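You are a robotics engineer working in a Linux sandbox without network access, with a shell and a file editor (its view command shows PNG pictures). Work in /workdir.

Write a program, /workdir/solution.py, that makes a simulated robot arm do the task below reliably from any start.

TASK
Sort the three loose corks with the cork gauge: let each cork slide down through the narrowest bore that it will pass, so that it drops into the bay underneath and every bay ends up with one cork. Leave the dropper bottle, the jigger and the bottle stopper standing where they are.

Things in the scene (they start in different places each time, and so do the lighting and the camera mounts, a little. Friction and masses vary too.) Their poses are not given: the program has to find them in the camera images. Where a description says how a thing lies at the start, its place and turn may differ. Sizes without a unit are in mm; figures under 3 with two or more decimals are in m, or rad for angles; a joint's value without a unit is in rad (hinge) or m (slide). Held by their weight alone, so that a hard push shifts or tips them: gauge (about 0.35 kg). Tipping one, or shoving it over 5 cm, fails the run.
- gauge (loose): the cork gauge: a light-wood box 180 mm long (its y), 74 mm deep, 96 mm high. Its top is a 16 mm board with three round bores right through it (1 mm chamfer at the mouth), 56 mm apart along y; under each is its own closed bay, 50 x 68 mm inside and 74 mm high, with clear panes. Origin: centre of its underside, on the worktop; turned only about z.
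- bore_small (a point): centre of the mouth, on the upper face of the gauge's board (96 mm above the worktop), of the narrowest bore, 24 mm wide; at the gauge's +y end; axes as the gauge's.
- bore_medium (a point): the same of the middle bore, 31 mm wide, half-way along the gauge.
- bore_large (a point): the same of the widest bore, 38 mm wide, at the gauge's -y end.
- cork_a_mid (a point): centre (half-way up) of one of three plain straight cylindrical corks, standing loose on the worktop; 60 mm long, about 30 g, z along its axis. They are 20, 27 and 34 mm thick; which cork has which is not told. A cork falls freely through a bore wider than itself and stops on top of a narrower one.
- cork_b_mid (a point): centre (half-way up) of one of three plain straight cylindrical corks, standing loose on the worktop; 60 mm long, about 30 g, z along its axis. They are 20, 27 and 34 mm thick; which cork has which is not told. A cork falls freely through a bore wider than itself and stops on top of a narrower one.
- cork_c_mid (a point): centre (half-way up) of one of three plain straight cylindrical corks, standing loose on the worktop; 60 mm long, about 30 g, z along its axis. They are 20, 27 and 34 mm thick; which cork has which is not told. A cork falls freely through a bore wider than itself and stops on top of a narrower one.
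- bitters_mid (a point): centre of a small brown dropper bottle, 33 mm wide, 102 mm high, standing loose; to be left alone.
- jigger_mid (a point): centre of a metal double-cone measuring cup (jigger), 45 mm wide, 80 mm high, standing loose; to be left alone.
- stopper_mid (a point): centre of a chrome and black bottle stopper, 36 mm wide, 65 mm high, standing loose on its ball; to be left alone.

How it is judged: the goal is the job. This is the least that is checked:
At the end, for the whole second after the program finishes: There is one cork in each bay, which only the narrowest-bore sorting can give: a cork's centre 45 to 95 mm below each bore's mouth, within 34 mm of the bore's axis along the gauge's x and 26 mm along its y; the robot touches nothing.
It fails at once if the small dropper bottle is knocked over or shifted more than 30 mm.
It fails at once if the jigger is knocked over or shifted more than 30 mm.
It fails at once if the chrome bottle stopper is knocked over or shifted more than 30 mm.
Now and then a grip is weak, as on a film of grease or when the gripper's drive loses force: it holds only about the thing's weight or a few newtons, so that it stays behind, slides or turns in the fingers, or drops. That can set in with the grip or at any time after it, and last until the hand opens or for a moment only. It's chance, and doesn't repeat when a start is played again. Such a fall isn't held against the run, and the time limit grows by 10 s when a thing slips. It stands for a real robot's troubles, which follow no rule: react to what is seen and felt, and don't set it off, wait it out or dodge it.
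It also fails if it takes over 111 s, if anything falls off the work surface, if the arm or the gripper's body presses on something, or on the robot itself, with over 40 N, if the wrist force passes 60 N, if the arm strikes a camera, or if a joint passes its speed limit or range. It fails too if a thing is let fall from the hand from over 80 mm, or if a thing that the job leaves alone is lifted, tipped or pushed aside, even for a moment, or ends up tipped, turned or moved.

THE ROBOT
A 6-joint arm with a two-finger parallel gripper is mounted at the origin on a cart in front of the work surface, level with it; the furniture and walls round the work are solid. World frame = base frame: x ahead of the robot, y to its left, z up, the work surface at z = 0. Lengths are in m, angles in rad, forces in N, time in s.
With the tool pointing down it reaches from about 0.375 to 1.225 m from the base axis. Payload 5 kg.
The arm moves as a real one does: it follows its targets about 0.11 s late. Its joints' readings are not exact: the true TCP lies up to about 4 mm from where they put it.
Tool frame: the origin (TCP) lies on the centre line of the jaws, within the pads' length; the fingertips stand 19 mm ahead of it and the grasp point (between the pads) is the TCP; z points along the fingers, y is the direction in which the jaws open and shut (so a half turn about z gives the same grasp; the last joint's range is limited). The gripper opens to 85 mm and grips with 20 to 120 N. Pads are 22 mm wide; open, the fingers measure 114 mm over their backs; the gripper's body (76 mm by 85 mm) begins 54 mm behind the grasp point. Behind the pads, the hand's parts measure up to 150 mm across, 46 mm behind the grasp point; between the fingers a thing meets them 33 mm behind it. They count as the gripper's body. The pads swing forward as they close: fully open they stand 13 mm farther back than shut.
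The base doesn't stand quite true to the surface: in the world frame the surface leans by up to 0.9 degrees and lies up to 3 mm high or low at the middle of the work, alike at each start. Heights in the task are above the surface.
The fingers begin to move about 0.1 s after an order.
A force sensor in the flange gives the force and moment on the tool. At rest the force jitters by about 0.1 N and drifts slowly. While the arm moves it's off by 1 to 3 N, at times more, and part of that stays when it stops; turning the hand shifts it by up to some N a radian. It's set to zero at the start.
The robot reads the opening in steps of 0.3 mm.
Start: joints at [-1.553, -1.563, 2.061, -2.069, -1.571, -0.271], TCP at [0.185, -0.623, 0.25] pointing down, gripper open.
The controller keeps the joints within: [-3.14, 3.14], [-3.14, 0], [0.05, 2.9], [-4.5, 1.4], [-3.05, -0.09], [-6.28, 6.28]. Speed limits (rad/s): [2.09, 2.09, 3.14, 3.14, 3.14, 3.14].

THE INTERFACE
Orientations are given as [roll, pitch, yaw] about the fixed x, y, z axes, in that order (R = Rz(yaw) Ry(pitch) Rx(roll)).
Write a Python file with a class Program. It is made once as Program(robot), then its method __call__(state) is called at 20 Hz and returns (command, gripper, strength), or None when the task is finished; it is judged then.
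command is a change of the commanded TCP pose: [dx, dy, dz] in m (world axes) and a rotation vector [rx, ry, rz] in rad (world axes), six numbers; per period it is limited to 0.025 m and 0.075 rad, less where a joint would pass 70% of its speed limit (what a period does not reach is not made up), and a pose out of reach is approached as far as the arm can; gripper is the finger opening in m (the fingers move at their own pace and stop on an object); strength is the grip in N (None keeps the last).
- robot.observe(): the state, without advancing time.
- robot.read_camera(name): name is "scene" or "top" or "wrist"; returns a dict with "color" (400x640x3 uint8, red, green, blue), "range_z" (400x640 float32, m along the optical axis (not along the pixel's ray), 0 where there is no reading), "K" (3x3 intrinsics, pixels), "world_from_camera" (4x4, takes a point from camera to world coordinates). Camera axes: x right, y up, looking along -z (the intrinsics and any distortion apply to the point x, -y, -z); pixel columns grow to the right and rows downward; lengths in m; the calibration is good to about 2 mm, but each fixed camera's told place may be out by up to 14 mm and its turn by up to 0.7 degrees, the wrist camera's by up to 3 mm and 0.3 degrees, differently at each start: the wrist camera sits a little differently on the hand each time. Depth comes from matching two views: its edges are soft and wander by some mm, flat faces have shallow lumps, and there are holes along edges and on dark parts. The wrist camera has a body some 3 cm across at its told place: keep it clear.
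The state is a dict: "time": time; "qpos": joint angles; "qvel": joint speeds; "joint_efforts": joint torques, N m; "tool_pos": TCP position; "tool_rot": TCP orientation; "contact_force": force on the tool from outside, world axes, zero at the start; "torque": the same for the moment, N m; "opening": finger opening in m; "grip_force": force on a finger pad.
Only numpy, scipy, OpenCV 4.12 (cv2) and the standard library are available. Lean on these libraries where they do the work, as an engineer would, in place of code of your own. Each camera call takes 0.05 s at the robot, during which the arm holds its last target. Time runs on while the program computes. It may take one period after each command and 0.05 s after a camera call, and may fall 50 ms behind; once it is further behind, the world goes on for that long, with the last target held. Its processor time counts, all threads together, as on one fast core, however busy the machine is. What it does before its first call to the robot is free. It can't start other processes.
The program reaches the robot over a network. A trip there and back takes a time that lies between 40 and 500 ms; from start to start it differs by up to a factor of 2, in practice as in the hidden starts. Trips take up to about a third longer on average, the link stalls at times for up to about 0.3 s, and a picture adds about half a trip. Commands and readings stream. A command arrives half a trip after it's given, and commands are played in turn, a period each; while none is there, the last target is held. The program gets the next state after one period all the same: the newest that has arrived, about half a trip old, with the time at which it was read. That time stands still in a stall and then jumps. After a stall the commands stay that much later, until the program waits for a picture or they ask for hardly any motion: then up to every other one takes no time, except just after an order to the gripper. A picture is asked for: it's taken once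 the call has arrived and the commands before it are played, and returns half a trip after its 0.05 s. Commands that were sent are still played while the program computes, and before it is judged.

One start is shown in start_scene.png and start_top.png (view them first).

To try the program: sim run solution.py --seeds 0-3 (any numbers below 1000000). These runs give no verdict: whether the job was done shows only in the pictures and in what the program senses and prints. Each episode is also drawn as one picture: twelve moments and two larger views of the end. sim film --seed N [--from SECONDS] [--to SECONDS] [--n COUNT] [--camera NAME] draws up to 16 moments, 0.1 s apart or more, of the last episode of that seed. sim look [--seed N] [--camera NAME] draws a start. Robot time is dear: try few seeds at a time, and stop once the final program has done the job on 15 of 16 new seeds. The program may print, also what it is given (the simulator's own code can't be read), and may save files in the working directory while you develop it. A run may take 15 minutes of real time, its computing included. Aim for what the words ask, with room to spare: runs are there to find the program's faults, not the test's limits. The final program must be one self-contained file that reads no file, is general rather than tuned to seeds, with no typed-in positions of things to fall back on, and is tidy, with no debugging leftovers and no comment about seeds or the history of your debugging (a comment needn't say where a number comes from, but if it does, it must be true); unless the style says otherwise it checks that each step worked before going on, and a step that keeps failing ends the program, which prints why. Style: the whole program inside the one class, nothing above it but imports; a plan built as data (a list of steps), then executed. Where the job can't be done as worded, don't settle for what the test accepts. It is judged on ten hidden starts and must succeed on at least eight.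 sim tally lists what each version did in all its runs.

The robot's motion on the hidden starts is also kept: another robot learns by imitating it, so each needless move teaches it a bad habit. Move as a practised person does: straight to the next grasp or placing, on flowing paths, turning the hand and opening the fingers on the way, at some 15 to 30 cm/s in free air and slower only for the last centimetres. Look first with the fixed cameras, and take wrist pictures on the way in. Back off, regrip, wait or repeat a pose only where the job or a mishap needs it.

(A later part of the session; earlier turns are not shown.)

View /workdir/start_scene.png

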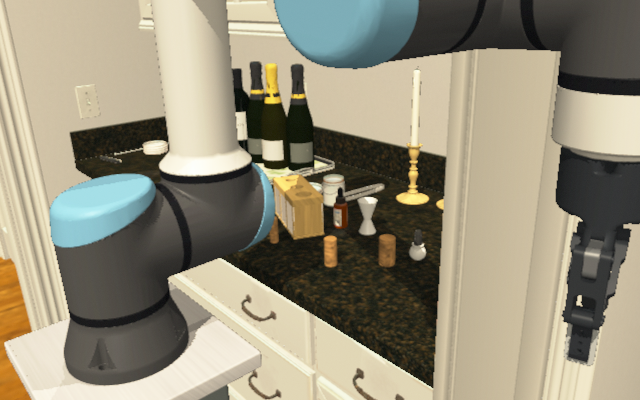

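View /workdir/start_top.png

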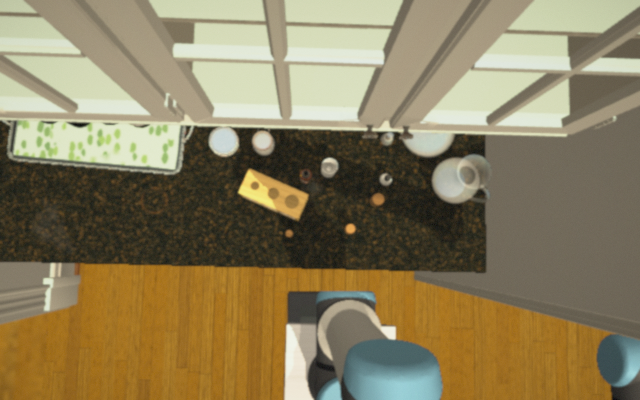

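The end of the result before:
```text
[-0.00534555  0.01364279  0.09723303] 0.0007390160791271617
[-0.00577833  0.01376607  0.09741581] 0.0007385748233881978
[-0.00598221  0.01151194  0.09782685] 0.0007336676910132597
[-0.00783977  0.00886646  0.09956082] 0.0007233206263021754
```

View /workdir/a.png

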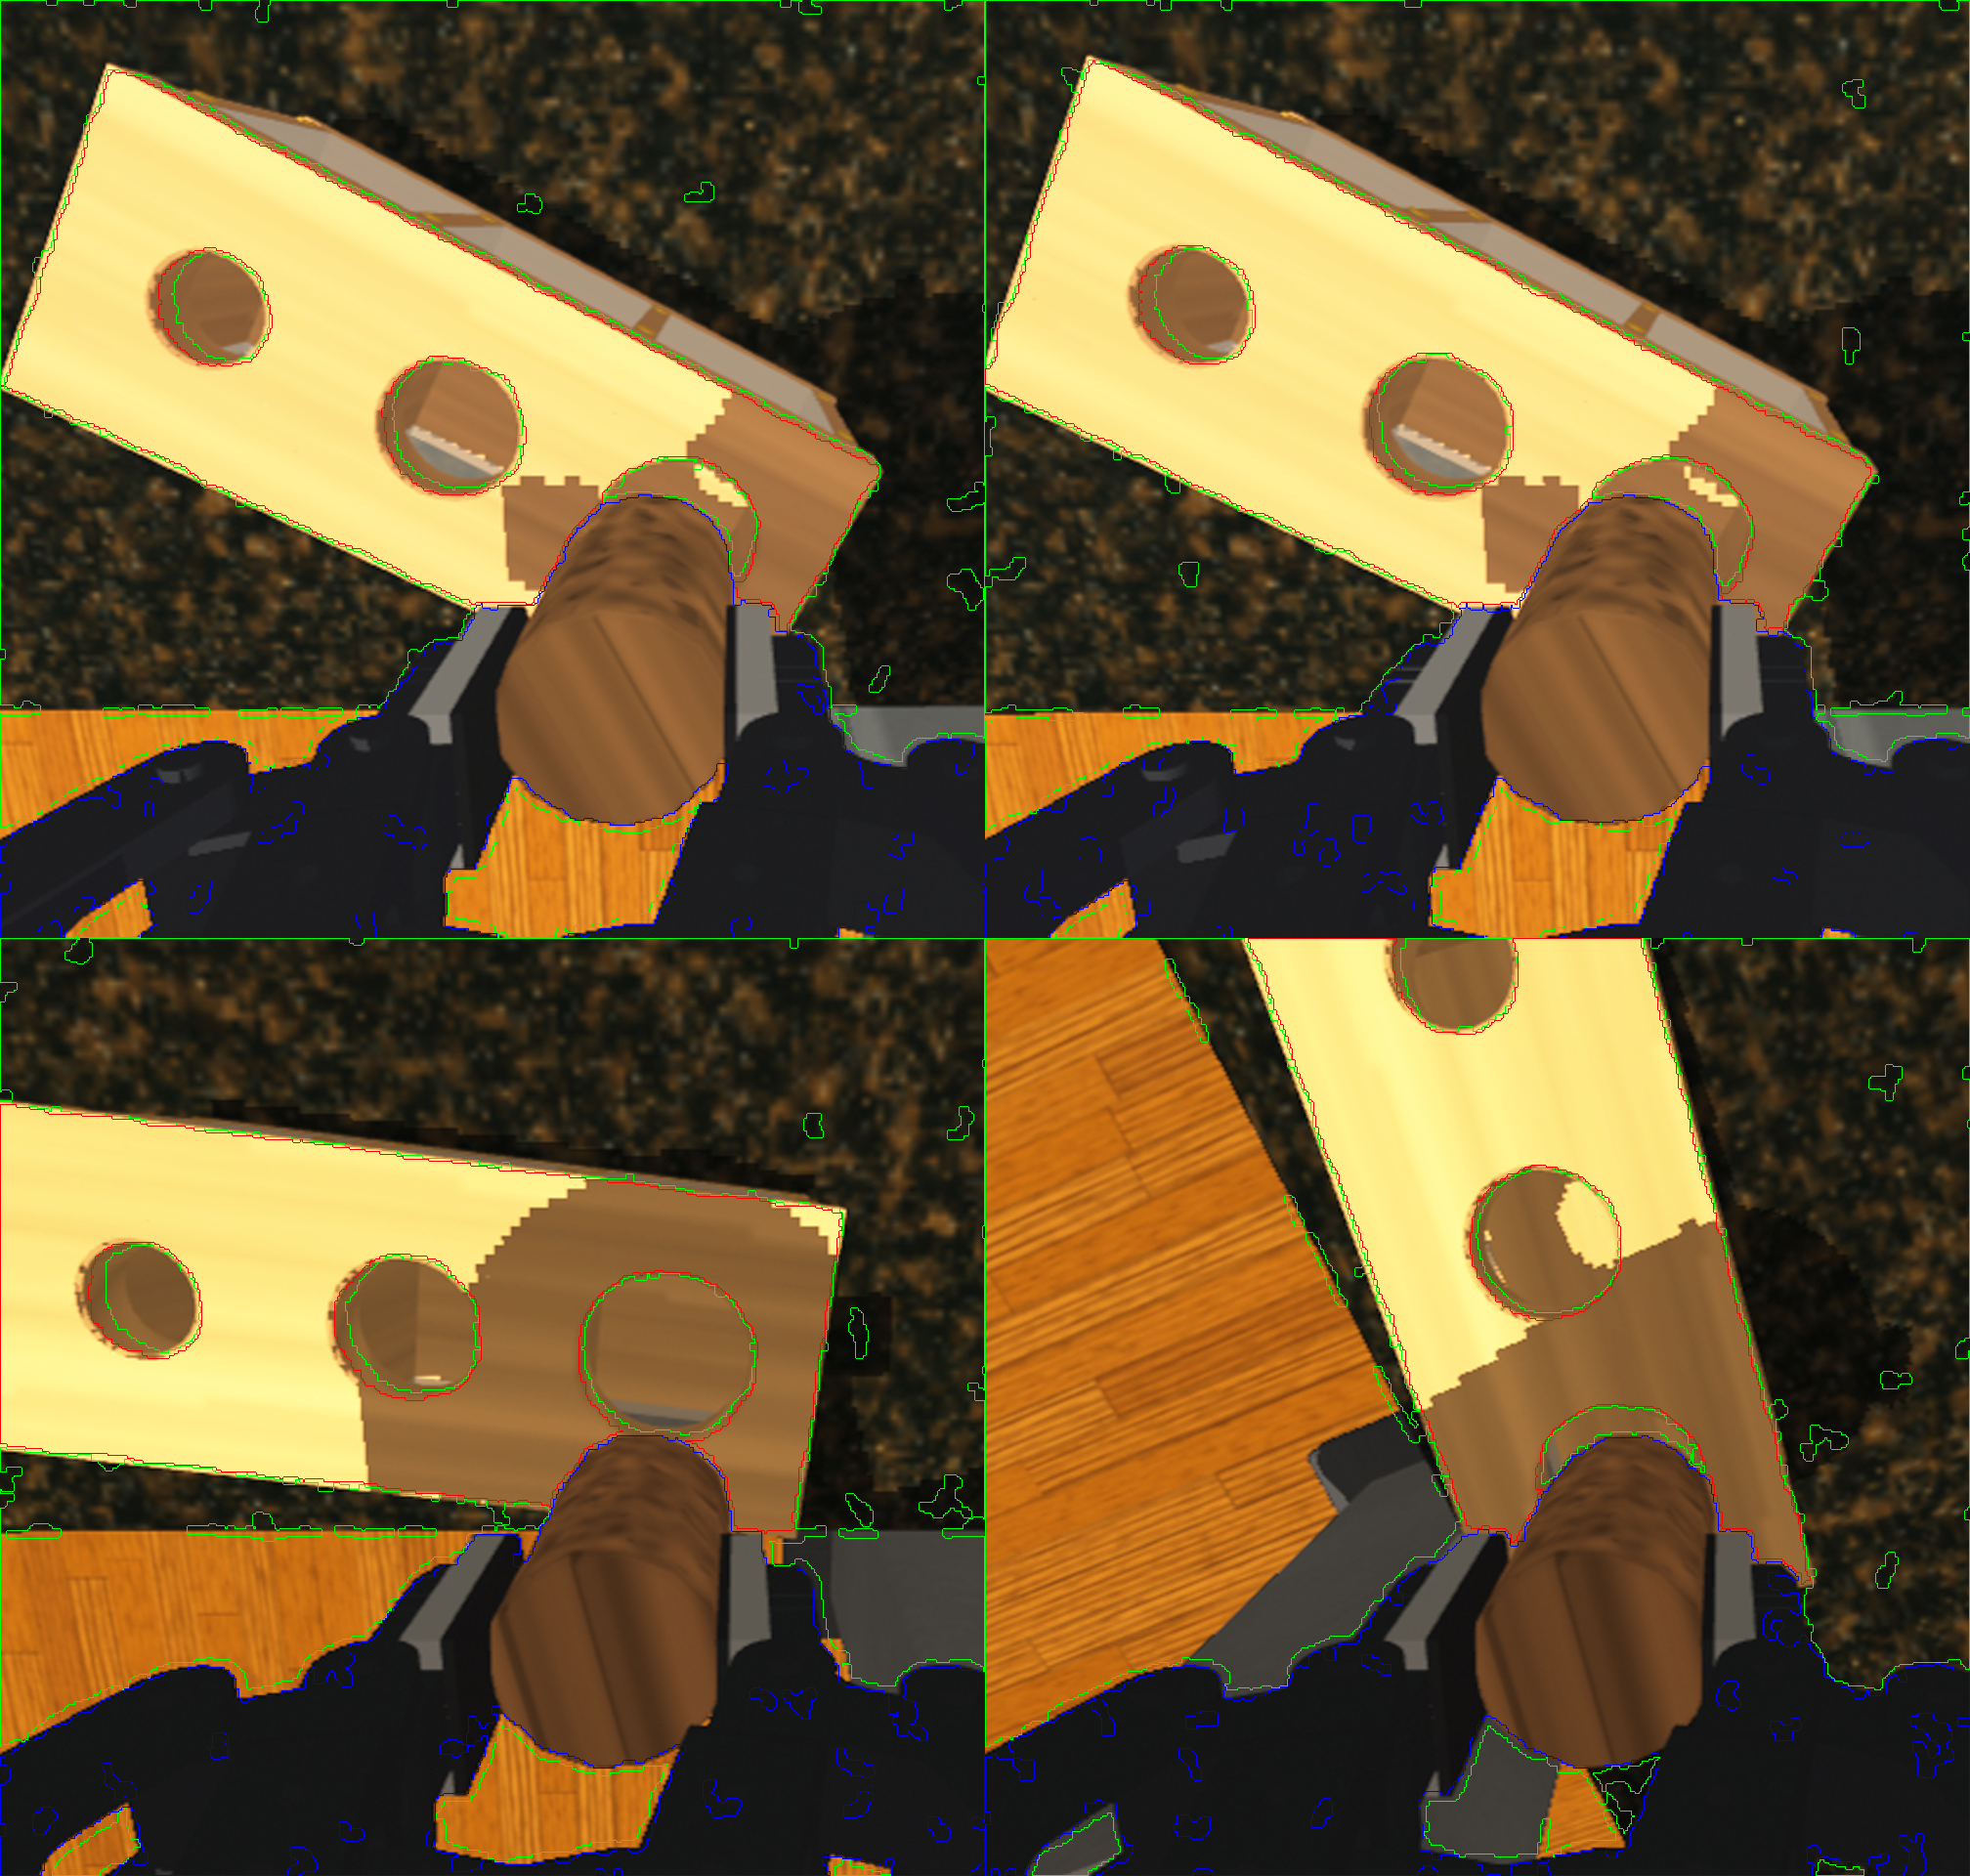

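```bash
cd /workdir; cat > solution.py <<'E'
from types import SimpleNamespace

import cv2
import numpy as np
from scipy import ndimage
from scipy.optimize import least_squares
from scipy.spatial import cKDTree
from scipy.spatial.transform import Rotation


class Program:
    """Sorts three corks through the bores of the cork gauge, thickest first.

    The top camera maps the worktop. The wrist camera measures each cork before the grasp and,
    above the gauge, the held cork and its bore in one picture, so that the errors of the camera
    mount and of the arm cancel. A step that fails names the steps that put it right.
    """

    # The things, in m.
    CORK_LENGTH = 0.060
    CORK_WIDTHS = np.array([0.034, 0.027, 0.020])
    BORE_WIDTHS = np.array([0.038, 0.031, 0.024])
    BORE_PLACES = np.array([-0.056, 0.0, 0.056])
    GAUGE_HALF = np.array([0.037, 0.090])
    GAUGE_HEIGHT = 0.096

    # The robot.
    PERIOD = 0.05
    SHOULDER_Z, UPPER_ARM, FOREARM = 0.1807, 0.6127, 0.5716
    WRIST_SIDE, WRIST_LINK, HAND_LENGTH = 0.1742, 0.1199, 0.270
    JOINT_LOW = np.array([-3.14, -3.14, 0.05, -4.5, -3.05, -6.28])
    JOINT_HIGH = np.array([3.14, 0.0, 2.9, 1.4, -0.09, 6.28])
    JOINT_SPEED = np.array([2.09, 2.09, 3.14, 3.14, 3.14, 3.14])
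    PAD_TIP, PAD_HALF = 0.019, 0.011

    # How the job is done.
    SPEED, SLOW_SPEED, TURN_SPEED, ACCELERATION = 0.28, 0.05, 1.2, 0.7
    STRENGTH = 20.0
    JAW_SLACK = 0.018       # opening beyond the cork's width on the way in
    LOOK_HEIGHT = 0.085     # TCP above a cork's top for the wrist picture
    HOVER_GAP = 0.028       # held cork above the gauge for the wrist picture
    INSERT_DEPTH, LEAST_DEPTH = 0.030, 0.016
    MARGIN = 0.020          # wanted between the robot and anything else
    TRIES = 4

    class Mishap(Exception):
        """A step did not work; the remedy is the steps to do instead, or None to give up."""

        def __init__(self, reason, remedy=None):
            super().__init__(reason)
            self.remedy = remedy

    def __init__(self, robot):
        self.robot = robot
        self.state = robot.observe()
        self.pos = np.array(self.state["tool_pos"], float)
        self.rot = Rotation.from_euler("xyz", self.state["tool_rot"])
        self.opening = self.state["opening"]
        self.hand_from_camera = None
        self.top_fix = None                 # correction of the top camera's told pose
        self.registered = False             # whether the wrist camera has refined top_fix
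        self.lean = Rotation.identity()     # of the worktop
        self.level = np.zeros(3)            # a point on the worktop
        self.gauge = self.solid = self.tree = self.rest = None
        self.corks, self.sorted, self.via = [], set(), []
        self.commands = self.execute([("survey", None)])

    def __call__(self, state):
        self.state = state
        return next(self.commands, None)

    # ------------------------------------------------------------------ the plan

    @staticmethod
    def steps_for(cork, first="look"):
        names = ["look", "grasp", "carry", "aim", "insert", "release"]
        return [(name, cork) for name in names[names.index(first):]]

    def make_plan(self):
        return [step for cork in self.corks for step in self.steps_for(cork)] + [("finish", None)]

    def execute(self, plan):
        """Runs the steps in turn. The survey step replaces the plan by one for what it sees."""
        failures = {}
        while plan:
            name, cork = plan.pop(0)
            try:
                yield from getattr(self, name)(cork)
            except self.Mishap as mishap:
                key = (name, len(self.sorted))
                failures[key] = failures.get(key, 0) + 1
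                if mishap.remedy is None or failures[key] >= self.TRIES:
                    print(f"Giving up at step '{name}': {mishap}")
                    return
                print(f"Step '{name}' failed: {mishap}")
                plan = mishap.remedy + [step for step in plan if step[1] is not cork or cork is None]
            else:
                if name == "survey":
                    plan = self.make_plan()

    def start_over(self):
        return [("stand_back", None), ("survey", None)]

    # ------------------------------------------------------------------ the steps

    def survey(self, _):
        """Maps the gauge, the loose corks and all obstacles with the top camera."""
        frame = self.robot.read_camera("top")
        points, valid = self.unproject(frame)
        if self.top_fix is None:
            self.top_fix = self.levelling(points[valid])
        points = self.transform(self.top_fix, points)
        valid &= ~self.robot_pixels(points, valid)
        warm = valid & self.is_warm(frame)
        if self.gauge is None:
            self.gauge = self.find_gauge(points, warm)
        self.solid = self.obstacles(points[valid])
        self.corks = self.find_corks(points, valid, warm)
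        if self.rest is None:
            if len(self.corks) != len(self.CORK_WIDTHS):
                raise self.Mishap(f"{len(self.corks)} corks in view", [("survey", None)])
            self.via = self.way_in()
            self.rest = self.via[-1]
        else:
            self.sorted |= self.filled_bays(points[valid])
        yield from ()

    def stand_back(self, _):
        """Takes the empty hand out of the top camera's view of the worktop."""
        self.opening = self.CORK_WIDTHS[0] + self.JAW_SLACK
        self.set_obstacles()
        yield from self.travel(self.rest, self.hand_rotation(0.0))

    def look(self, cork):
        """Goes above the cork, already turned for the grasp, and measures it."""
        self.opening = cork.width + self.JAW_SLACK
        self.set_obstacles(without=cork)
        top = cork.centre + [0, 0, self.half_height(cork)]
        if self.is_upright(cork):
            _, rot = self.choose_grasp(cork)
        else:
            rot = self.hand_rotation(0.0)
        above = top + [0, 0, self.LOOK_HEIGHT]
        above[2] = max(above[2], self.level[2] + self.CORK_LENGTH + self.LOOK_HEIGHT)
        if not self.registered:
            above[0] -= 0.025
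        while above[0] > top[0] - 0.06 and self.clearance(above, rot)[0] < self.MARGIN / 2:
            above[0] -= 0.01
        yield from self.travel(above, rot)

        frame = self.robot.read_camera("wrist")
        points, valid = self.unproject(frame)
        seen = self.measure_loose(cork, points, valid & self.is_warm(frame))
        if seen is None:
            raise self.Mishap("no cork where it was expected", self.start_over())
        if not self.registered:
            self.register(cork.centre, seen.centre, points[valid])
        cork.centre, cork.axis, cork.width = seen.centre, seen.axis, seen.width
        self.opening = cork.width + self.JAW_SLACK

    def grasp(self, cork):
        pos, rot = self.choose_grasp(cork)
        back = -rot.apply([0, 0, 1])
        if (rot * self.rot.inv()).magnitude() > 0.3:
            yield from self.travel(pos + 0.07 * back, rot)
            self.robot.read_camera("wrist")
        path = self.path([pos + 0.045 * back, pos], rot, [1, 1], blend=0.03)
        remedy = self.start_over()
        yield from self.follow(path, slow_end=0.012, guard=self.force_guard(12.0, remedy))

        self.opening = 0.0
        for _ in range(50):
            yield self.command(self.pos, self.rot)
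            gap = self.state["opening"]
            if self.state["grip_force"] > self.STRENGTH / 2 or gap < cork.width / 2:
                break
        if abs(gap - cork.width + 0.002) > 0.003:
            raise self.Mishap(f"the jaws closed to {gap * 1000:.0f} mm", self.start_over())
        cork.grip = rot.inv().apply(cork.centre - pos)
        axis = rot.inv().apply(cork.axis)
        cork.grip_axis = axis * -np.sign(axis[2])

    def carry(self, cork):
        """Brings the cork upright to just above its bore."""
        pos, rot = self.choose_placing(cork, self.bore(cork))
        yield from self.travel(pos, rot, held=cork)

    def aim(self, cork):
        """Measures the held cork and the gauge in one picture."""
        frame = self.robot.read_camera("wrist")
        points, valid = self.unproject(frame)
        self.check_held(cork, frame, points, valid)
        gauge = self.measure_gauge(frame, points, valid)
        if gauge is None:
            raise self.Mishap("cannot make out the gauge", self.steps_for(cork, "aim"))
        self.gauge = gauge
        pos, rot = self.upright_pose(cork, self.bore(cork), self.rot)
        if (rot * self.rot.inv()).magnitude() > 0.1 or np.linalg.norm((pos - self.pos)[:2]) > 0.015:
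            raise self.Mishap("the cork is not over its bore", self.steps_for(cork, "carry"))
        if self.free_length(cork, rot) < self.LEAST_DEPTH:
            raise self.Mishap("too little of the cork stands out", [("set_down", cork)] + self.steps_for(cork))
        yield from ()

    def insert(self, cork):
        """Lowers the cork about half its length into the bore."""
        up, mouth = self.lean.apply([0, 0, 1]), self.bore(cork)
        pos, rot = self.upright_pose(cork, mouth, self.rot)
        depth = min(self.INSERT_DEPTH, self.free_length(cork, rot))
        lead = np.clip((self.pos - pos) @ up / 2, 0.003, 0.014)
        path = self.path([pos + lead * up, pos - depth * up], rot, [1, 1], blend=0.008)
        again = self.steps_for(cork, "carry")
        guard = self.force_guard(8.0, again)
        yield from self.follow(path, slow_end=depth + 0.004, guard=guard, held=cork)

        frame = self.robot.read_camera("wrist")
        self.check_held(cork, frame, *self.unproject(frame))
        tip = self.pos + self.rot.apply(cork.grip - cork.grip_axis * self.CORK_LENGTH / 2)
        if (mouth - tip) @ up < self.LEAST_DEPTH - 0.003:
            raise self.Mishap("the cork did not enter the bore", again)

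    def release(self, cork):
        """Lets the cork slide down and checks that it has gone below the board."""
        self.opening = cork.width + 0.011
        for _ in range(3):
            yield from self.hold(5)
            frame = self.robot.read_camera("wrist")
            points, valid = self.unproject(frame)
            near = points[valid & self.is_warm(frame)] - self.bore(cork)
            proud = (np.linalg.norm(near[:, :2], axis=1) < cork.width / 2 - 0.002) & (near[:, 2] > 0.005)
            if proud.sum() < 150:
                self.sorted.add(self.size_of(cork))
                self.forget(cork)
                return
        raise self.Mishap("the cork is stuck in the bore", self.start_over())

    def set_down(self, cork):
        """Stands the held cork on a free part of the worktop, to be grasped afresh."""
        spot = self.free_spot()
        above, rot = self.choose_placing(cork, spot)
        yield from self.travel(above, rot, held=cork)
        pos, rot = self.upright_pose(cork, spot + [0, 0, 0.001], rot)
        yield from self.follow(self.path([pos], rot, [1]), slow_end=0.02, held=cork)
        self.opening = cork.width + self.JAW_SLACK
        yield from self.hold(7)
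        self.forget(cork)
        cork.axis = self.lean.apply([0, 0, 1])
        cork.centre = cork.mapped = spot + cork.axis * self.CORK_LENGTH / 2
        cork.mapped_axis = cork.axis

    def finish(self, _):
        clear = self.pos + [0, 0, max(0.0, self.gauge.centre[2] + 0.07 - self.pos[2])]
        yield from self.follow(self.path([clear], self.rot, [1]))
        missing = len(self.CORK_WIDTHS) - len(self.sorted)
        if missing:
            raise self.Mishap(f"{missing} cork(s) neither in a bay nor in view")
        print("All three corks are in their bays.")

    # ------------------------------------------------------------------ checks

    def check_held(self, cork, frame, points, valid):
        """Updates where the cork sits in the hand, as it may have slid or turned."""
        self.state = self.robot.observe()
        self.check_grip(cork)
        if self.hand_from_camera is None:
            self.hand_from_camera = np.linalg.inv(self.matrix(self.pos, self.rot)) @ frame["world_from_camera"]
        hand_from_world = self.hand_from_camera @ np.linalg.inv(frame["world_from_camera"])
        if not self.measure_held(cork, points[valid & self.is_warm(frame)], hand_from_world):
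            raise self.Mishap("cannot make out the cork in the hand", self.steps_for(cork, "carry"))

    def check_grip(self, cork):
        if self.state["opening"] < cork.width - 0.008:
            raise self.Mishap("the cork slipped out of the fingers", self.start_over())

    def force_guard(self, limit, remedy):
        """Returns a check that the hand is not pushed back by more than limit, in N."""
        self.state = self.robot.observe()
        unloaded = self.state["contact_force"][2]

        def guard():
            if self.state["contact_force"][2] - unloaded > limit:
                raise self.Mishap("met resistance on the way down", remedy)
        return guard

    # ------------------------------------------------------------------ geometry

    @staticmethod
    def matrix(pos, rot):
        pose = np.eye(4)
        pose[:3, :3], pose[:3, 3] = rot.as_matrix(), pos
        return pose

    @staticmethod
    def transform(pose, points):
        return points @ pose[:3, :3].T + pose[:3, 3]

    @staticmethod
    def turn_onto(vector, target):
        return Rotation.align_vectors([target], [vector])[0]

    def height(self, points):
        return (points - self.level) @ self.lean.apply([0, 0, 1])

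    def hand_rotation(self, yaw, tilt=0.0):
        """Hand pointing down, its camera towards yaw; tilt swings the fingers to that side."""
        return self.lean * Rotation.from_euler("xyz", [np.pi, -tilt, yaw])

    def size_of(self, cork):
        return int(np.argmin(np.abs(self.CORK_WIDTHS - cork.width)))

    @staticmethod
    def is_upright(cork):
        return abs(cork.axis[2]) > 0.8

    def half_height(self, cork):
        rise = min(abs(cork.axis[2]), 1.0)
        return (self.CORK_LENGTH * rise + cork.width * np.sqrt(1 - rise ** 2)) / 2

    def bore(self, cork):
        turn = self.lean * Rotation.from_euler("z", self.gauge.yaw)
        return self.gauge.centre + turn.apply([0, self.BORE_PLACES[self.size_of(cork)], 0])

    @staticmethod
    def gauge_xy(points, centre, yaw):
        cos, sin = np.cos(yaw), np.sin(yaw)
        return (points[..., :2] - centre[:2]) @ np.array([[cos, -sin], [sin, cos]])

    def over_gauge(self, points, border):
        xy = self.gauge_xy(points, self.gauge.centre, self.gauge.yaw)
        return np.all(np.abs(xy) < self.GAUGE_HALF + border, axis=-1)

    def cork_distance(self, points, centre, axis, width):
        """Signed distance from a cork's surface."""
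        along = (points - centre) @ axis
        across = np.linalg.norm(points - centre - along[:, None] * axis, axis=1)
        out = np.c_[across - width / 2, np.abs(along) - self.CORK_LENGTH / 2]
        return np.minimum(out.max(axis=1), 0) + np.linalg.norm(np.maximum(out, 0), axis=1)

    # ------------------------------------------------------------------ perception

    @staticmethod
    def unproject(frame):
        depth, lens = frame["range_z"], frame["K"]
        rows, cols = np.indices(depth.shape, dtype=np.float32)
        local = np.dstack([(cols - lens[0, 2]) / lens[0, 0] * depth,
                           (lens[1, 2] - rows) / lens[1, 1] * depth, -depth])
        return Program.transform(frame["world_from_camera"], local), depth > 0

    @staticmethod
    def is_warm(frame):
        """Pixels in the colours of cork and wood, whether lit or shaded."""
        red, _, blue = cv2.split(frame["color"].astype(np.float32))
        return (red - blue > 0.25 * red) & (red > 25)

    @staticmethod
    def thin(points, count):
        return points[::max(1, len(points) // count)]

    @staticmethod
    def blobs(mask, least):
        """Pixel indices of each connected region of at least that many pixels."""
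        labels, _ = ndimage.label(mask)
        return [pixels for pixels in ndimage.value_indices(labels, ignore_value=0).values()
                if len(pixels[0]) >= least]

    def fit_plane(self, points, bands):
        """A point on, and the normal of, the nearly level plane that most points lie on."""
        points = self.thin(points, 4000)
        design = np.c_[points[:, :2], np.ones(len(points))]
        error = points[:, 2] - np.median(points[:, 2])
        for band in bands:
            keep = np.abs(error) < band
            plane = np.linalg.lstsq(design[keep], points[keep, 2], rcond=None)[0]
            error = points[:, 2] - design @ plane
        normal = np.array([-plane[0], -plane[1], 1.0])
        return points[keep].mean(axis=0), normal / np.linalg.norm(normal)

    def levelling(self, points):
        """The motion that lays the worktop, as the top camera sees it, on z = 0."""
        near = (np.abs(points[:, 2]) < 0.04) & (points[:, 0] > 0.3) & (np.abs(points[:, 1]) < 0.5)
        middle, normal = self.fit_plane(points[near], (0.02, 0.008, 0.004))
        turn = self.turn_onto(normal, [0, 0, 1])
        return self.matrix(middle * [1, 1, 0] - turn.apply(middle), turn)

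    def register(self, mapped, seen, points):
        """Moves the map onto what the wrist camera sees: one cork and the worktop."""
        self.level, normal = self.fit_plane(points[np.abs(points[:, 2]) < 0.02], (0.008, 0.004, 0.002))
        self.lean = self.turn_onto([0, 0, 1], normal)
        shift = seen - self.lean.apply(mapped)
        shift -= normal * self.height(shift)
        fix = self.matrix(shift, self.lean)
        self.top_fix = fix @ self.top_fix
        self.solid = self.transform(fix, self.solid)
        self.gauge.centre = self.transform(fix, self.gauge.centre)
        for cork in self.corks:
            cork.centre = cork.mapped = self.transform(fix, cork.centre)
        self.set_obstacles(without=min(self.corks, key=lambda c: np.linalg.norm(c.centre - seen)))
        self.registered = True

    def robot_pixels(self, points, valid):
        centres, radii, _ = self.robot_spheres(self.pos[None], self.rot.as_matrix()[None])
        high = valid & (points[..., 2] > 0.02) & (points[..., 0] < centres[0, :, 0].max() + 0.1)
        distance, nearest = cKDTree(centres[0]).query(points[high])
        mask = np.zeros(valid.shape, np.uint8)
        mask[high] = distance < radii[nearest] + 0.04
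        return cv2.dilate(mask, np.ones((11, 11), np.uint8)) > 0

    def obstacles(self, points):
        """Points on everything within reach; things on the worktop are filled in downwards."""
        height = self.height(points)
        keep = (height > 0.014) & (height < 0.9) & (points[:, 0] > 0.15) & (np.abs(points[:, 1] - 0.1) < 0.75)
        points, height = points[keep], height[keep]
        layers = [points] + [points[(height > drop + 0.01) & (height < 0.25)] - [0, 0, drop]
                             for drop in np.arange(0.012, 0.24, 0.012)]
        points = np.vstack(layers)
        cells = np.floor(points / 0.005).astype(np.int64) @ [1, 1 << 12, 1 << 24]
        return points[np.unique(cells, return_index=True)[1]]

    def others(self, cork):
        """The mapped obstacles without the given cork."""
        distance = self.cork_distance(self.solid, cork.mapped, cork.mapped_axis, cork.width)
        return self.solid[distance > 0.011]

    def set_obstacles(self, without=None):
        self.tree = cKDTree(self.solid if without is None else self.others(without), balanced_tree=False)

    def forget(self, cork):
        self.solid = self.others(cork)

    def find_gauge(self, points, warm):
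        board = warm & (np.abs(self.height(points) - self.GAUGE_HEIGHT) < 0.01)
        for pixels in self.blobs(board, 500):
            middle, sides, angle = cv2.minAreaRect(points[pixels][:, :2].astype(np.float32))
            if np.abs(np.sort(sides) - 2 * self.GAUGE_HALF).max() > 0.02:
                continue
            centre = np.array([*middle, self.GAUGE_HEIGHT])
            yaw = np.radians(angle) + (np.pi / 2 if sides[0] > sides[1] else 0)
            xy = self.gauge_xy(points[pixels], centre, yaw)
            wood = [np.sum(np.linalg.norm(xy - [0, y], axis=1) < 0.023) for y in self.BORE_PLACES]
            return SimpleNamespace(centre=centre, yaw=yaw + (np.pi if wood[0] > wood[2] else 0))
        raise self.Mishap("the gauge is not in view", [("survey", None)])

    def loose_matter(self, points, warm, border):
        """Cork-coloured pixels above the worktop or the gauge, and each pixel's height above it."""
        over = self.over_gauge(points, border)
        rise = self.height(points) - self.GAUGE_HEIGHT * over
        return warm & (rise > 0.009) & (rise < self.CORK_LENGTH + 0.012), rise

    def find_corks(self, points, valid, warm):
        """The loose corks in the top picture, standing or lying, thickest first."""
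        matter, rise = self.loose_matter(points, warm, 0.007)
        raised = valid & (rise > 0.009) & (rise < 0.3)
        around, around_rise, around_warm = points[raised], rise[raised], warm[raised]
        corks = []
        for pixels in self.blobs(matter, 15):
            top = np.percentile(rise[pixels], 85)
            upper = points[pixels][rise[pixels] > 0.6 * top]
            middle, sides, angle = cv2.minAreaRect(upper[:, :2].astype(np.float32))
            core = np.linalg.norm(around[:, :2] - middle, axis=1) < 0.008
            if not core.any() or around_warm[core].mean() < 0.7 or around_rise[core].max() > top + 0.012:
                continue
            if top > 0.047 and 0.012 < max(sides) < 0.046:
                axis, width, half = [0, 0, 1], np.sqrt(sides[0] * sides[1]) + 0.002, self.CORK_LENGTH / 2
            elif 0.013 < top < 0.042 and 0.045 < max(sides) < 0.075 and min(sides) < 0.042:
                heading = np.radians(angle) + (np.pi / 2 if sides[1] > sides[0] else 0)
                axis, width, half = [np.cos(heading), np.sin(heading), 0], top + 0.001, top / 2
            else:
                continue
            centre, axis = np.array([*middle, np.percentile(upper[:, 2], 75) - half]), self.lean.apply(axis)
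            corks.append(SimpleNamespace(centre=centre, axis=axis, mapped=centre, mapped_axis=axis, width=width))
        corks.sort(key=lambda cork: -cork.width)
        unsorted = [w for size, w in enumerate(self.CORK_WIDTHS) if size not in self.sorted]
        for rank, cork in enumerate(corks):
            cork.width = unsorted[rank] if len(corks) == len(unsorted) else self.CORK_WIDTHS[self.size_of(cork)]
        return corks

    def filled_bays(self, points):
        """The bays in which the top camera sees a cork through the bore."""
        xy, height = self.gauge_xy(points, self.gauge.centre, self.gauge.yaw), self.height(points)
        loose = {self.size_of(cork) for cork in self.corks}
        filled = set()
        for size, place in enumerate(self.BORE_PLACES):
            inside = height[np.linalg.norm(xy - [0, place], axis=1) < 0.008]
            if size not in loose and len(inside) and 0.02 < np.median(inside) < self.GAUGE_HEIGHT - 0.01:
                filled.add(size)
        return filled

    def fit_cork(self, points, centre, axis, width, swings):
        """Fits a cork whose axis may swing about the given directions; returns the share explained too."""
        swings = np.reshape(swings, (-1, 3))

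        def pose(x):
            return centre + x[:3], Rotation.from_rotvec(x[3:] @ swings / 0.03).apply(axis)

        def errors(x):
            return self.cork_distance(points, *pose(x), width)

        x = np.zeros(3 + len(swings))
        for scale in (0.003, 0.0007):
            x = least_squares(errors, x, loss="cauchy", f_scale=scale, x_scale=0.003, max_nfev=15, ftol=1e-3).x
        return (*pose(x), np.mean(np.abs(errors(x)) < 0.002))

    def measure_loose(self, cork, points, warm):
        """The cork nearest the expected place in a wrist picture, or None."""
        near = np.linalg.norm(points[..., :2] - cork.centre[:2], axis=-1) < 0.075
        matter, rise = self.loose_matter(points, warm & near, 0.004)
        found = []
        for pixels in self.blobs(matter, 300):
            body, top = points[pixels], np.percentile(rise[pixels], 97)
            if top > 0.047:
                face = body[np.abs(rise[pixels] - top) < 0.004]
                middle, radius = cv2.minEnclosingCircle(face[:, :2].astype(np.float32))
                axis, width = self.lean.apply([0, 0, 1]), 2 * radius
                centre = np.array([*middle, np.median(face[:, 2])]) - axis * self.CORK_LENGTH / 2
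                swings = []
            else:
                middle, sides, angle = cv2.minAreaRect(body[:, :2].astype(np.float32))
                heading = np.radians(angle) + (np.pi / 2 if sides[1] > sides[0] else 0)
                axis, width = self.lean.apply([np.cos(heading), np.sin(heading), 0]), top
                centre = np.array([*middle, np.percentile(body[:, 2], 97) - top / 2])
                swings = [[0, 0, 1]]
            seen = SimpleNamespace(width=width)
            seen.width = self.CORK_WIDTHS[self.size_of(seen)]
            seen.centre, seen.axis, share = self.fit_cork(self.thin(body, 500), centre, axis, seen.width, swings)
            away = np.linalg.norm(seen.centre - cork.centre)
            if share > 0.6 and away < 0.045:
                found.append((away + 2 * abs(seen.width - cork.width), seen))
        return min(found, key=lambda entry: entry[0])[1] if found else None

    def measure_held(self, cork, points, hand_from_world):
        """Fits the cork between the pads, in the hand's frame; returns whether that worked."""
        points = points[(self.height(points) > self.GAUGE_HEIGHT + 0.004)]
        points = self.transform(hand_from_world, points)
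        points = points[(np.abs(points[:, 1]) < cork.width / 2 + 0.004) & (np.linalg.norm(points, axis=1) < 0.085)]
        if len(points) < 300:
            return False
        points = self.thin(points, 600)
        fits = []
        for turn in (0.0, 0.5, -0.5, 1.0, -1.0):
            swing = Rotation.from_euler("y", turn)
            fits.append(self.fit_cork(points, swing.apply(cork.grip), swing.apply(cork.grip_axis),
                                      cork.width, [[0, 1, 0]]))
            if fits[-1][2] > 0.9:
                break
        grip, axis, share = max(fits, key=lambda fit: fit[2])
        if share > 0.7:
            cork.grip, cork.grip_axis = grip, axis * np.sign(axis @ cork.grip_axis)
        return share > 0.7

    def measure_gauge(self, frame, points, valid):
        """Fits the board's outline and bores to the edges of its upper face, or returns None."""
        region = valid & self.over_gauge(points, 0.025)
        board = region & (np.abs(points[..., 2] - self.gauge.centre[2]) < 0.012)
        if board.sum() < 3000:
            return None
        middle, normal = self.fit_plane(points[board], (0.005, 0.003, 0.002))
        rise = (points - middle) @ normal
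        face = (region & (np.abs(rise) < 0.002)).astype(np.uint8)
        face = cv2.medianBlur(cv2.morphologyEx(face, cv2.MORPH_CLOSE, np.ones((3, 3), np.uint8)), 3)

        def beside(mask, reach):
            return cv2.dilate(mask.astype(np.uint8), np.ones((2 * reach + 1,) * 2, np.uint8)) > 0

        edge = (face > 0) & valid & beside(face == 0, 1) & (np.abs(rise) < 0.004)
        edge &= beside(valid & (rise < -0.005), 4) & ~beside(valid & (rise > 0.005), 5)
        if edge.sum() < 150:
            return None
        eye = frame["world_from_camera"][:3, 3]
        rays = points[edge] - eye
        outline = eye + rays * ((middle - eye) @ normal / (rays @ normal))[:, None]

        def errors(x):
            xy = self.gauge_xy(outline, self.gauge.centre[:2] + x[:2], self.gauge.yaw + x[2] / 0.06)
            rims = [width / 2 + 0.0005 - np.linalg.norm(xy - [0, place], axis=1)
                    for width, place in zip(self.BORE_WIDTHS, self.BORE_PLACES)]
            return np.max([*(np.abs(xy) - self.GAUGE_HALF).T, *rims], axis=0) - x[3]

        x = np.zeros(4)
        for loss, scale in (("soft_l1", 0.003), ("cauchy", 0.001)):
            x = least_squares(errors, x, loss=loss, f_scale=scale, x_scale=0.003, max_nfev=20, ftol=1e-3).x
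        if np.mean(np.abs(errors(x)) < 0.0015) < 0.7 or abs(x[3]) > 0.002:
            return None
        centre = self.gauge.centre + [x[0], x[1], 0]
        centre[2] -= (centre - middle) @ normal / normal[2]
        return SimpleNamespace(centre=centre, yaw=self.gauge.yaw + x[2] / 0.06)

    # ------------------------------------------------------------------ the robot's shape

    def arm_pose(self, pos, rot):
        """Joint angles and the arm's landmarks for TCP positions (n, 3) and rotations (n, 3, 3)."""
        side, pointing = rot[:, :, 0], rot[:, :, 2]
        wrist = pos - self.HAND_LENGTH * pointing
        reach = np.maximum(np.hypot(wrist[:, 0], wrist[:, 1]), self.WRIST_SIDE)
        q1 = np.arctan2(wrist[:, 1], wrist[:, 0]) - np.arcsin(self.WRIST_SIDE / reach)
        out = np.c_[np.cos(q1), np.sin(q1), np.zeros_like(q1)]
        left = np.cross([0, 0, 1], out)
        link = np.cross(pointing, left)
        link /= np.linalg.norm(link, axis=1, keepdims=True)
        knuckle = wrist - self.WRIST_LINK * link - self.WRIST_SIDE * left
        ahead, above = np.sum(knuckle * out, axis=1), knuckle[:, 2] - self.SHOULDER_Z
        upper, fore = self.UPPER_ARM, self.FOREARM
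        q3 = np.arccos(np.clip((ahead ** 2 + above ** 2 - upper ** 2 - fore ** 2) / (2 * upper * fore), -1, 1))
        q2 = -np.arctan2(above, ahead) - np.arctan2(fore * np.sin(q3), upper + fore * np.cos(q3))
        q4 = -np.pi / 2 - np.arctan2(link[:, 2], np.sum(link * out, axis=1)) - q2 - q3
        q5 = -np.arccos(np.clip(np.sum(pointing * left, axis=1), -1, 1))
        q6 = np.arctan2(np.sum(np.cross(link, side) * pointing, axis=1), np.sum(link * side, axis=1))
        shoulder = np.tile([0, 0, self.SHOULDER_Z], (len(pos), 1))
        elbow = shoulder + upper * (np.cos(q2)[:, None] * out - np.outer(np.sin(q2), [0, 0, 1]))
        return SimpleNamespace(joints=np.c_[q1, q2, q3, q4, q5, q6], shoulder=shoulder, elbow=elbow,
                               knuckle=knuckle, wrist=wrist, left=left, link=link)

    def hand_spheres(self, held):
        """Rows of x, y, z, radius in the hand's frame; the pads come first."""
        half = (held.width if held else self.opening) / 2
        rows = [(x, s * (half + 0.007), z, 0.008)
                for s in (-1, 1) for x in (-0.005, 0.005) for z in (0.011, -0.002, -0.015)]
        for s in (-1, 1):
            rows += [(0, s * (half + 0.010), -0.032, 0.016), (0, s * (0.034 + half / 2), -0.055, 0.020),
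                     (0, s * 0.040, -0.080, 0.022)]
        rows += [(0, 0, -0.053, 0.020), (0, 0, -0.095, 0.045), (0, 0, -0.135, 0.045), (0, 0, -0.175, 0.047),
                 (0.066, 0.017, -0.122, 0.024)]
        if held:
            rows += [(*(held.grip + along * held.grip_axis), half)
                     for along in np.linspace(-1, 1, 4) * (self.CORK_LENGTH / 2 - half / 2)]
        return np.array(rows)

    def robot_spheres(self, pos, rot, held=None):
        """Centres (n, m, 3), radii (m) and part names (m) of spheres that cover the robot."""
        arm, hand = self.arm_pose(pos, rot), self.hand_spheres(held)
        left, pointing = arm.left, rot[:, :, 2]
        rods = [("wrist", arm.wrist + 0.055 * pointing, arm.wrist - 0.015 * pointing, 0.052, 4),
                ("wrist", arm.wrist, arm.knuckle + self.WRIST_SIDE * left - 0.01 * arm.link, 0.052, 4),
                ("wrist", arm.knuckle + 0.13 * left, arm.knuckle + 0.02 * left, 0.055, 4),
                ("forearm", arm.knuckle + 0.039 * left, arm.elbow + 0.039 * left, 0.055, 12),
                ("trunk", arm.elbow + 0.176 * left, arm.shoulder + 0.176 * left, 0.075, 10),
                ("trunk", arm.shoulder + 0.18 * left, arm.shoulder, 0.09, 3),
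                ("trunk", arm.shoulder, arm.shoulder / 3, 0.09, 2)]
        centres = [pos[:, None] + np.einsum("nij,mj->nmi", rot, hand[:, :3])]
        radii, parts = list(hand[:, 3]), ["hand"] * len(hand)
        for part, start, end, radius, count in rods:
            centres.append(np.linspace(start, end, count, axis=1))
            radii += [radius] * count
            parts += [part] * count
        return np.concatenate(centres, axis=1), np.array(radii), np.array(parts)

    def clearance(self, pos, rot, held=None):
        """For each pose, the robot's least distance from the map, the worktop and itself."""
        pos, rot = np.reshape(pos, (-1, 3)), rot.as_matrix().reshape(-1, 3, 3)
        centres, radii, parts = self.robot_spheres(pos, rot, held)
        moving = parts != "trunk"
        gaps = [self.tree.query(centres[:, moving], distance_upper_bound=0.08)[0] - radii[moving]]
        bulky = moving & (radii > 0.018)
        gaps.append(self.height(centres[:, bulky]) - radii[bulky])
        for one, other in ((bulky & (parts != "forearm"), ~moving), (bulky & (parts == "hand"), parts == "forearm")):
            apart = np.linalg.norm(centres[:, one, None] - centres[:, None, other], axis=-1)
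            gaps.append((apart - radii[one, None] - radii[other]).reshape(len(pos), -1))
        joints = self.arm_pose(pos, rot).joints
        gaps.append(np.minimum(joints - self.JOINT_LOW, self.JOINT_HIGH - joints) - 0.15)
        return np.minimum(np.hstack(gaps).min(axis=1), self.MARGIN)

    # ------------------------------------------------------------------ choosing poses

    def pick_pose(self, options, offsets, held=None):
        """The (pos, rot, cost) option that needs little turning and is clear at all its offsets."""
        pos = np.array([option[0] for option in options])
        rot = Rotation.concatenate([option[1] for option in options])
        gap = np.min([self.clearance(pos + offset(rot), rot, held) for offset in offsets], axis=0)
        outward = self.hand_rotation(0.0)
        turning = (rot * (outward if self.via else self.rot).inv()).magnitude()
        cost = np.array([option[2] for option in options]) + turning + 0.3 * (rot * outward.inv()).magnitude()
        cost += 10 * (1 - gap / self.MARGIN) ** 2
        best = int(np.argmin(cost))
        return pos[best], rot[best], gap[best]

    def yaws(self):
        side = self.lean.inv().apply(self.rot.apply([1, 0, 0]))
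        return np.r_[np.arctan2(side[1], side[0]), np.radians(np.arange(-120, 121, 12))]

    def choose_grasp(self, cork):
        """A standing cork is taken from above by its top; a lying one by one end, from a slant."""
        if self.is_upright(cork):
            pos = cork.centre + self.lean.apply([0, 0, self.CORK_LENGTH / 2 - 0.003])
            options = [(pos, self.hand_rotation(yaw), 0.0) for yaw in self.yaws()]
        else:
            options = self.slanted_grasps(cork)
        offsets = [lambda rot, back=back: rot.apply([0, 0, -back]) for back in (0.0, 0.03, 0.06)]
        pos, rot, gap = self.pick_pose(options, offsets)
        if gap < -0.002:
            raise self.Mishap("no room for the fingers round the cork")
        return pos, rot

    def slanted_grasps(self, cork):
        options = []
        up = self.lean.apply([0, 0, 1])
        for free_end in (cork.axis, -cork.axis):
            heading = np.arctan2(free_end[1], free_end[0])
            for tilt in np.radians([30, 38, 45]):
                reach_down = self.PAD_TIP * np.cos(tilt) + self.PAD_HALF * np.sin(tilt)
                overlap = min(cork.width / 2 - 0.004, 0.009)
                pos = cork.centre - 0.021 * free_end + (reach_down - overlap) * up
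                options.append((pos, self.hand_rotation(heading + np.pi, -tilt), -2 * tilt))
        return options

    def upright_pose(self, cork, place, rot):
        """The hand's pose, nearest to rot, that stands the held cork's lower end on the place."""
        up = self.lean.apply([0, 0, 1])
        rot = self.turn_onto(rot.apply(cork.grip_axis), up) * rot
        return place + up * self.CORK_LENGTH / 2 - rot.apply(cork.grip), rot

    def choose_placing(self, cork, place):
        """The hand's pose that holds the cork upright, a little above the place."""
        above = place + self.lean.apply([0, 0, self.HOVER_GAP])
        tilt = np.arctan2(cork.grip_axis[0], -cork.grip_axis[2])
        yaws = self.yaws() if abs(tilt) < 0.4 else np.radians(np.arange(-180, 180, 12))
        options = [(*self.upright_pose(cork, above, self.hand_rotation(yaw, tilt)), 0.0) for yaw in yaws]
        offsets = [lambda rot, drop=drop: np.array([0, 0, -drop]) for drop in (0.0, self.HOVER_GAP + 0.012)]
        pos, rot, gap = self.pick_pose(options, offsets, SimpleNamespace(width=cork.width, grip=np.zeros(3),
                                                                         grip_axis=np.zeros(3)))
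        if gap < 0:
            raise self.Mishap("no room for the hand where the cork is to go")
        return pos, rot

    def free_length(self, cork, rot):
        """How deep the upright cork can go before the fingertips come close to the board."""
        corners = rot.apply([[x, 0, self.PAD_TIP] for x in (-self.PAD_HALF, self.PAD_HALF)])
        return corners[:, 2].min() - (rot.apply(cork.grip)[2] - self.CORK_LENGTH / 2) - 0.006

    def free_spot(self):
        """The most open place on the worktop near where the corks were mapped."""
        middle = np.mean([cork.mapped for cork in self.corks], axis=0)
        spots = np.array([[x, middle[1] + y, 0.0] for x in np.arange(0.40, 0.49, 0.02)
                          for y in np.arange(-0.16, 0.17, 0.02)])
        spots[:, 2] -= self.height(spots)
        room = np.minimum(self.tree.query(spots + [0, 0, 0.04])[0], 0.09)
        return spots[np.argmax(room - 0.05 * np.linalg.norm(spots - self.pos, axis=1))]

    def way_in(self):
        """Waypoints that draw the hand in round the end of the wall between it and the worktop."""
        tall = self.solid[(self.solid[:, 2] > 0.15) & (self.solid[:, 1] < self.pos[1] / 2)]
        corner = tall[np.argsort(np.hypot(tall[:, 0], tall[:, 1]))[:20]].mean(axis=0)
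        radius, bearing = np.hypot(corner[0], corner[1]) - 0.125, np.arctan2(corner[1], corner[0])
        swing = [np.array([radius * np.cos(a), radius * np.sin(a), self.pos[2]]) for a in bearing + [-0.22, 0.4]]
        return [np.array([swing[0][0], self.pos[1] + 0.03, self.pos[2]])] + swing

    # ------------------------------------------------------------------ motion

    def command(self, pos, rot):
        change = np.r_[pos - self.pos, (rot * self.rot.inv()).as_rotvec()]
        self.pos, self.rot = pos, rot
        return change, self.opening, self.STRENGTH

    def hold(self, periods):
        for _ in range(periods):
            yield self.command(self.pos, self.rot)

    def path(self, waypoints, rot, turned, blend=0.0):
        """A path from the present pose through the waypoints, its corners rounded.

        turned is the share of the turn to rot that is done at each waypoint. It is carried as a
        fourth coordinate, scaled to a length, so that turning and travel blend alike.
        """
        turn = (rot * self.rot.inv()).as_rotvec()
        scale = max(np.linalg.norm(turn) * self.SPEED / self.TURN_SPEED, 1e-5)
        knots = np.c_[np.vstack([self.pos, *waypoints]), np.r_[0, turned] * scale]
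        knots = knots[np.r_[True, np.linalg.norm(np.diff(knots, axis=0), axis=1) > 1e-7]]
        pieces, t = [knots[:1]], np.linspace(0, 1, 25)[:, None]
        for k in range(1, len(knots) - 1):
            ends = []
            for other in (k - 1, k + 1):
                leg = knots[other] - knots[k]
                most = 0.9 if other in (0, len(knots) - 1) else 0.499
                ends.append(knots[k] + leg * min(most, blend / np.linalg.norm(leg)))
            pieces.append((1 - t) ** 2 * ends[0] + 2 * t * (1 - t) * knots[k] + t ** 2 * ends[1])
        line = np.vstack(pieces + [knots[-1:]])
        run = np.r_[0, np.cumsum(np.linalg.norm(np.diff(line, axis=0), axis=1))]
        start = self.rot

        def poses(at):
            rows = np.array([np.interp(at, run, column) for column in line.T]).T
            return rows[:, :3], Rotation.from_rotvec(np.outer(rows[:, 3] / scale, turn)) * start
        return SimpleNamespace(length=run[-1], poses=poses)

    def travel(self, pos, rot, held=None):
        """Moves through free air on the shortest arch that keeps clear of everything."""
        if self.via:
            waypoints, self.via = self.via + [pos + [0, 0, 0.035], pos], []
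            yield from self.follow(self.path(waypoints, rot, [0, 0.4, 0.65, 1, 1], blend=0.12))
            return
        options = []
        for rise in (0.015, 0.05, 0.10):
            for blend, inward in ((0.11, 0.0), (0.06, 0.0), (0.03, 0.0), (0.06, 0.04)):
                top = max(self.pos[2], pos[2]) + rise
                waypoints = [np.array([p[0] - inward, p[1], top]) for p in (self.pos, pos)] + [pos]
                path = self.path(waypoints, rot, [0, 1, 1], blend)
                gap = self.clearance(*path.poses(np.linspace(0, path.length, 28)), held)
                cost = path.length * (1 + 10 * np.mean((1 - gap / self.MARGIN) ** 2))
                options.append((cost + 50 * max(0, min(gap[0], gap[-1], 0.012) - gap.min()), path))
                if gap.min() >= min(gap[0], gap[-1]) - 0.002 and gap[4:-4].min() > 0.75 * self.MARGIN:
                    yield from self.follow(path, held=held)
                    return
        yield from self.follow(min(options, key=lambda option: option[0])[1], held=held)

    def timing(self, path, slow_end):
        """The distance along the path at each period, within the limits of speed and acceleration."""
        run, step = np.linspace(0, path.length, max(int(path.length / 0.003), 8), retstep=True)
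        pos, rot = path.poses(run)
        joints = np.unwrap(self.arm_pose(pos, rot.as_matrix()).joints, axis=0)
        effort = (np.abs(np.gradient(joints, step, axis=0)) / self.JOINT_SPEED).max(axis=1)
        bend = np.linalg.norm(np.gradient(np.gradient(pos, step, axis=0), step, axis=0), axis=1)
        speed = np.minimum(0.55 / (effort + 1e-6), np.sqrt(1.5 * self.ACCELERATION / (bend + 1e-6)))
        speed = np.minimum(speed, np.where(run > path.length - slow_end, self.SLOW_SPEED, self.SPEED))
        speed[[0, -1]] = 0
        speed = np.sqrt(np.min(speed ** 2 + 2 * self.ACCELERATION * np.abs(run[:, None] - run), axis=1))
        times = np.r_[0, np.cumsum(2 * step / (speed[1:] + speed[:-1]))]
        ticks = np.interp(np.linspace(0, times[-1], int(np.ceil(times[-1] / self.PERIOD)) + 1), times, run)
        return np.convolve(np.r_[0, ticks, path.length], [0.25, 0.5, 0.25], "valid").tolist() + [path.length]

    def follow(self, path, slow_end=0.0, guard=None, held=None):
        """Streams the path; it stops at once for the guard and brakes if the held cork is lost."""
        if path.length < 2e-4:
            return
        ticks = self.timing(path, slow_end)
        for k, (pos, rot) in enumerate(zip(*path.poses(ticks))):
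            yield self.command(pos, rot)
            if guard:
                guard()
            try:
                if held:
                    self.check_grip(held)
            except self.Mishap:
                braking = np.interp(k + np.cumsum([0.8, 0.6, 0.4, 0.2]), range(len(ticks)), ticks)
                for pose in zip(*path.poses(braking)):
                    yield self.command(*pose)
                raise
E
cat > devtail.py <<'E'

import pickle as _pk, time as _tm, os as _os
_Base=Program
class _R:
    def __init__(s,r,o): s.r=r;s.o=o
    def observe(s): return s.r.observe()
    def read_camera(s,n):
        f=s.r.read_camera(n); s.o.pics.append((s.o.cur,n,f,s.r.observe(),s.o.pos.copy(),s.o.rot.as_matrix())); return f
class Program(_Base):
    def __init__(s,robot):
        s.pics=[];s.log=[];s.cur='';s.notes=[]
        super().__init__(_R(robot,s))
        for n in 'survey stand_back look grasp carry aim insert release set_down finish shift lay_down'.split():
            if hasattr(s,n): setattr(s,n,s.wrap(n,getattr(s,n)))
    def wrap(s,n,f):
        def g(c):
            s.cur=n; t=s.state['time']; k=len(s.log)
            try: yield from f(c)
            finally:
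                L=s.log[k:]; x=''
                if n=='look': x=f'c={c.centre.round(3)} w={c.width} ax={c.axis.round(2)} d={((c.centre-c.mapped)*1e3).round(1)} yaw={np.degrees(s.rot.as_euler("xyz")).round()}'
                if n in('aim','insert'): x=f'grip={(c.grip*1e3).round(1)} tilt={np.degrees(np.arctan2(c.grip_axis[0],-c.grip_axis[2])):.1f} g={(s.gauge.centre*1e3).round(1)} {np.degrees(s.gauge.yaw):.1f}'
                if n in('insert','grasp') and L:
                    F=np.array([l[1]['contact_force'] for l in L]+[s.state['contact_force']]); x+=f' dF={abs(F-F[0]).max(0).round(1)}'
                if n=='carry' and L: x=f'minGF={min(l[1]["grip_force"] for l in L):.1f} open={s.state["opening"]:.4f}'
                if n=='survey': x=str([(c.centre.round(3).tolist(),float(c.width),s.is_upright(c).item()) for c in s.corks])
                print(f'{t:5.1f} {n} {x}')
        return g
    def __call__(s,st):
        r=super().__call__(st); s.log.append((s.cur,st,s.pos.copy(),s.opening))
        if r is None:
            k='%d'%(_tm.time()*1000%1e9); print('saved',k)
            _pk.dump((s.pics,s.log),open(f'/workdir/d/run_{k}.pkl','wb'))
        return r
E
cat > offline.py <<'E'
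import pickle,sys,time,numpy as np
from solution import *
class R:
    def __init__(s,d): s.d=d
    def observe(s): return s.d['state']
    def read_camera(s,n): return s.d[n]
for k in range(4):
    d=pickle.load(open(f'd/cap{k}.pkl','rb')); p=Program(R(d)); t=time.process_time(); list(p.survey(None)); print(time.process_time()-t,len(p.solid),p.gauge,np.round(p.via,3).tolist())
    print(p.arm_pose(p.pos[None],p.rot.as_matrix()[None]).joints)
    S=p.solid;K=S[(S[:,2]>.3)&(abs(S[:,1])<.3)];K=K[np.argsort(K[:,0])[:60]];print('knobs',K.min(0),K.max(0))
    for c in p.corks:
        t=time.process_time();p.opening=c.width+.018;p.set_obstacles(c);pos,rot=p.choose_grasp(c);print(c.centre.round(3),c.width,np.degrees(rot.as_euler('xyz')).round(),p.clearance(pos,rot),p.clearance(pos+[0,0,.085],rot),time.process_time()-t)
# wrist fits
for name in('0.296','0.309'):
    pics,log=pickle.load(open(f'd/probe_{name}.pkl','rb'))
    p=Program(R({'state':log[0][0],'top':pics[0][1]}));list(p.survey(None));c=p.corks[0]
    for tag,f,st,pos,Rm in pics:
        p.pos,p.rot=pos,Rotation.from_matrix(Rm);t=time.process_time();P,ok=p.unproject(f)
        if tag=='hover':
            s=p.measure_loose(c,P,ok&p.is_warm(f));print(s);p.register(c.centre,s.centre,P[ok]);print(p.gauge,time.process_time()-t);c.grip=np.array([0,0,.026]);c.grip_axis=np.array([0,0,-1.])
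        if tag.startswith('bore'):
            if tag=='bore0': HC=np.linalg.inv(p.matrix(p.pos,p.rot))@f['world_from_camera'];print(HC[:3,3])
            r=p.measure_held(c,P[ok&p.is_warm(f)],HC@np.linalg.inv(f['world_from_camera']));g=p.measure_gauge(f,P,ok)
            print(tag,r,(c.grip*1e3).round(1),c.grip_axis.round(3),(g.centre*1e3).round(1),round(np.degrees(g.yaw),2),round(time.process_time()-t,3))
E
OMP_NUM_THREADS=1 python3 offline.py
```

```text
Traceback (most recent call last):
  File "/workdir/offline.py", line 8, in <module>
    d=pickle.load(open(f'd/cap{k}.pkl','rb')); p=Program(R(d)); t=time.process_time(); list(p.survey(None)); print(time.process_time()-t,len(p.solid),p.gauge,np.round(p.via,3).tolist())
                                                                                       ~~~~^^^^^^^^^^^^^^^^
  File "/workdir/solution.py", line 121, in survey
    raise self.Mishap(f"{len(self.corks)} corks in view", [("survey", None)])
solution.Program.Mishap: 4 corks in view
```

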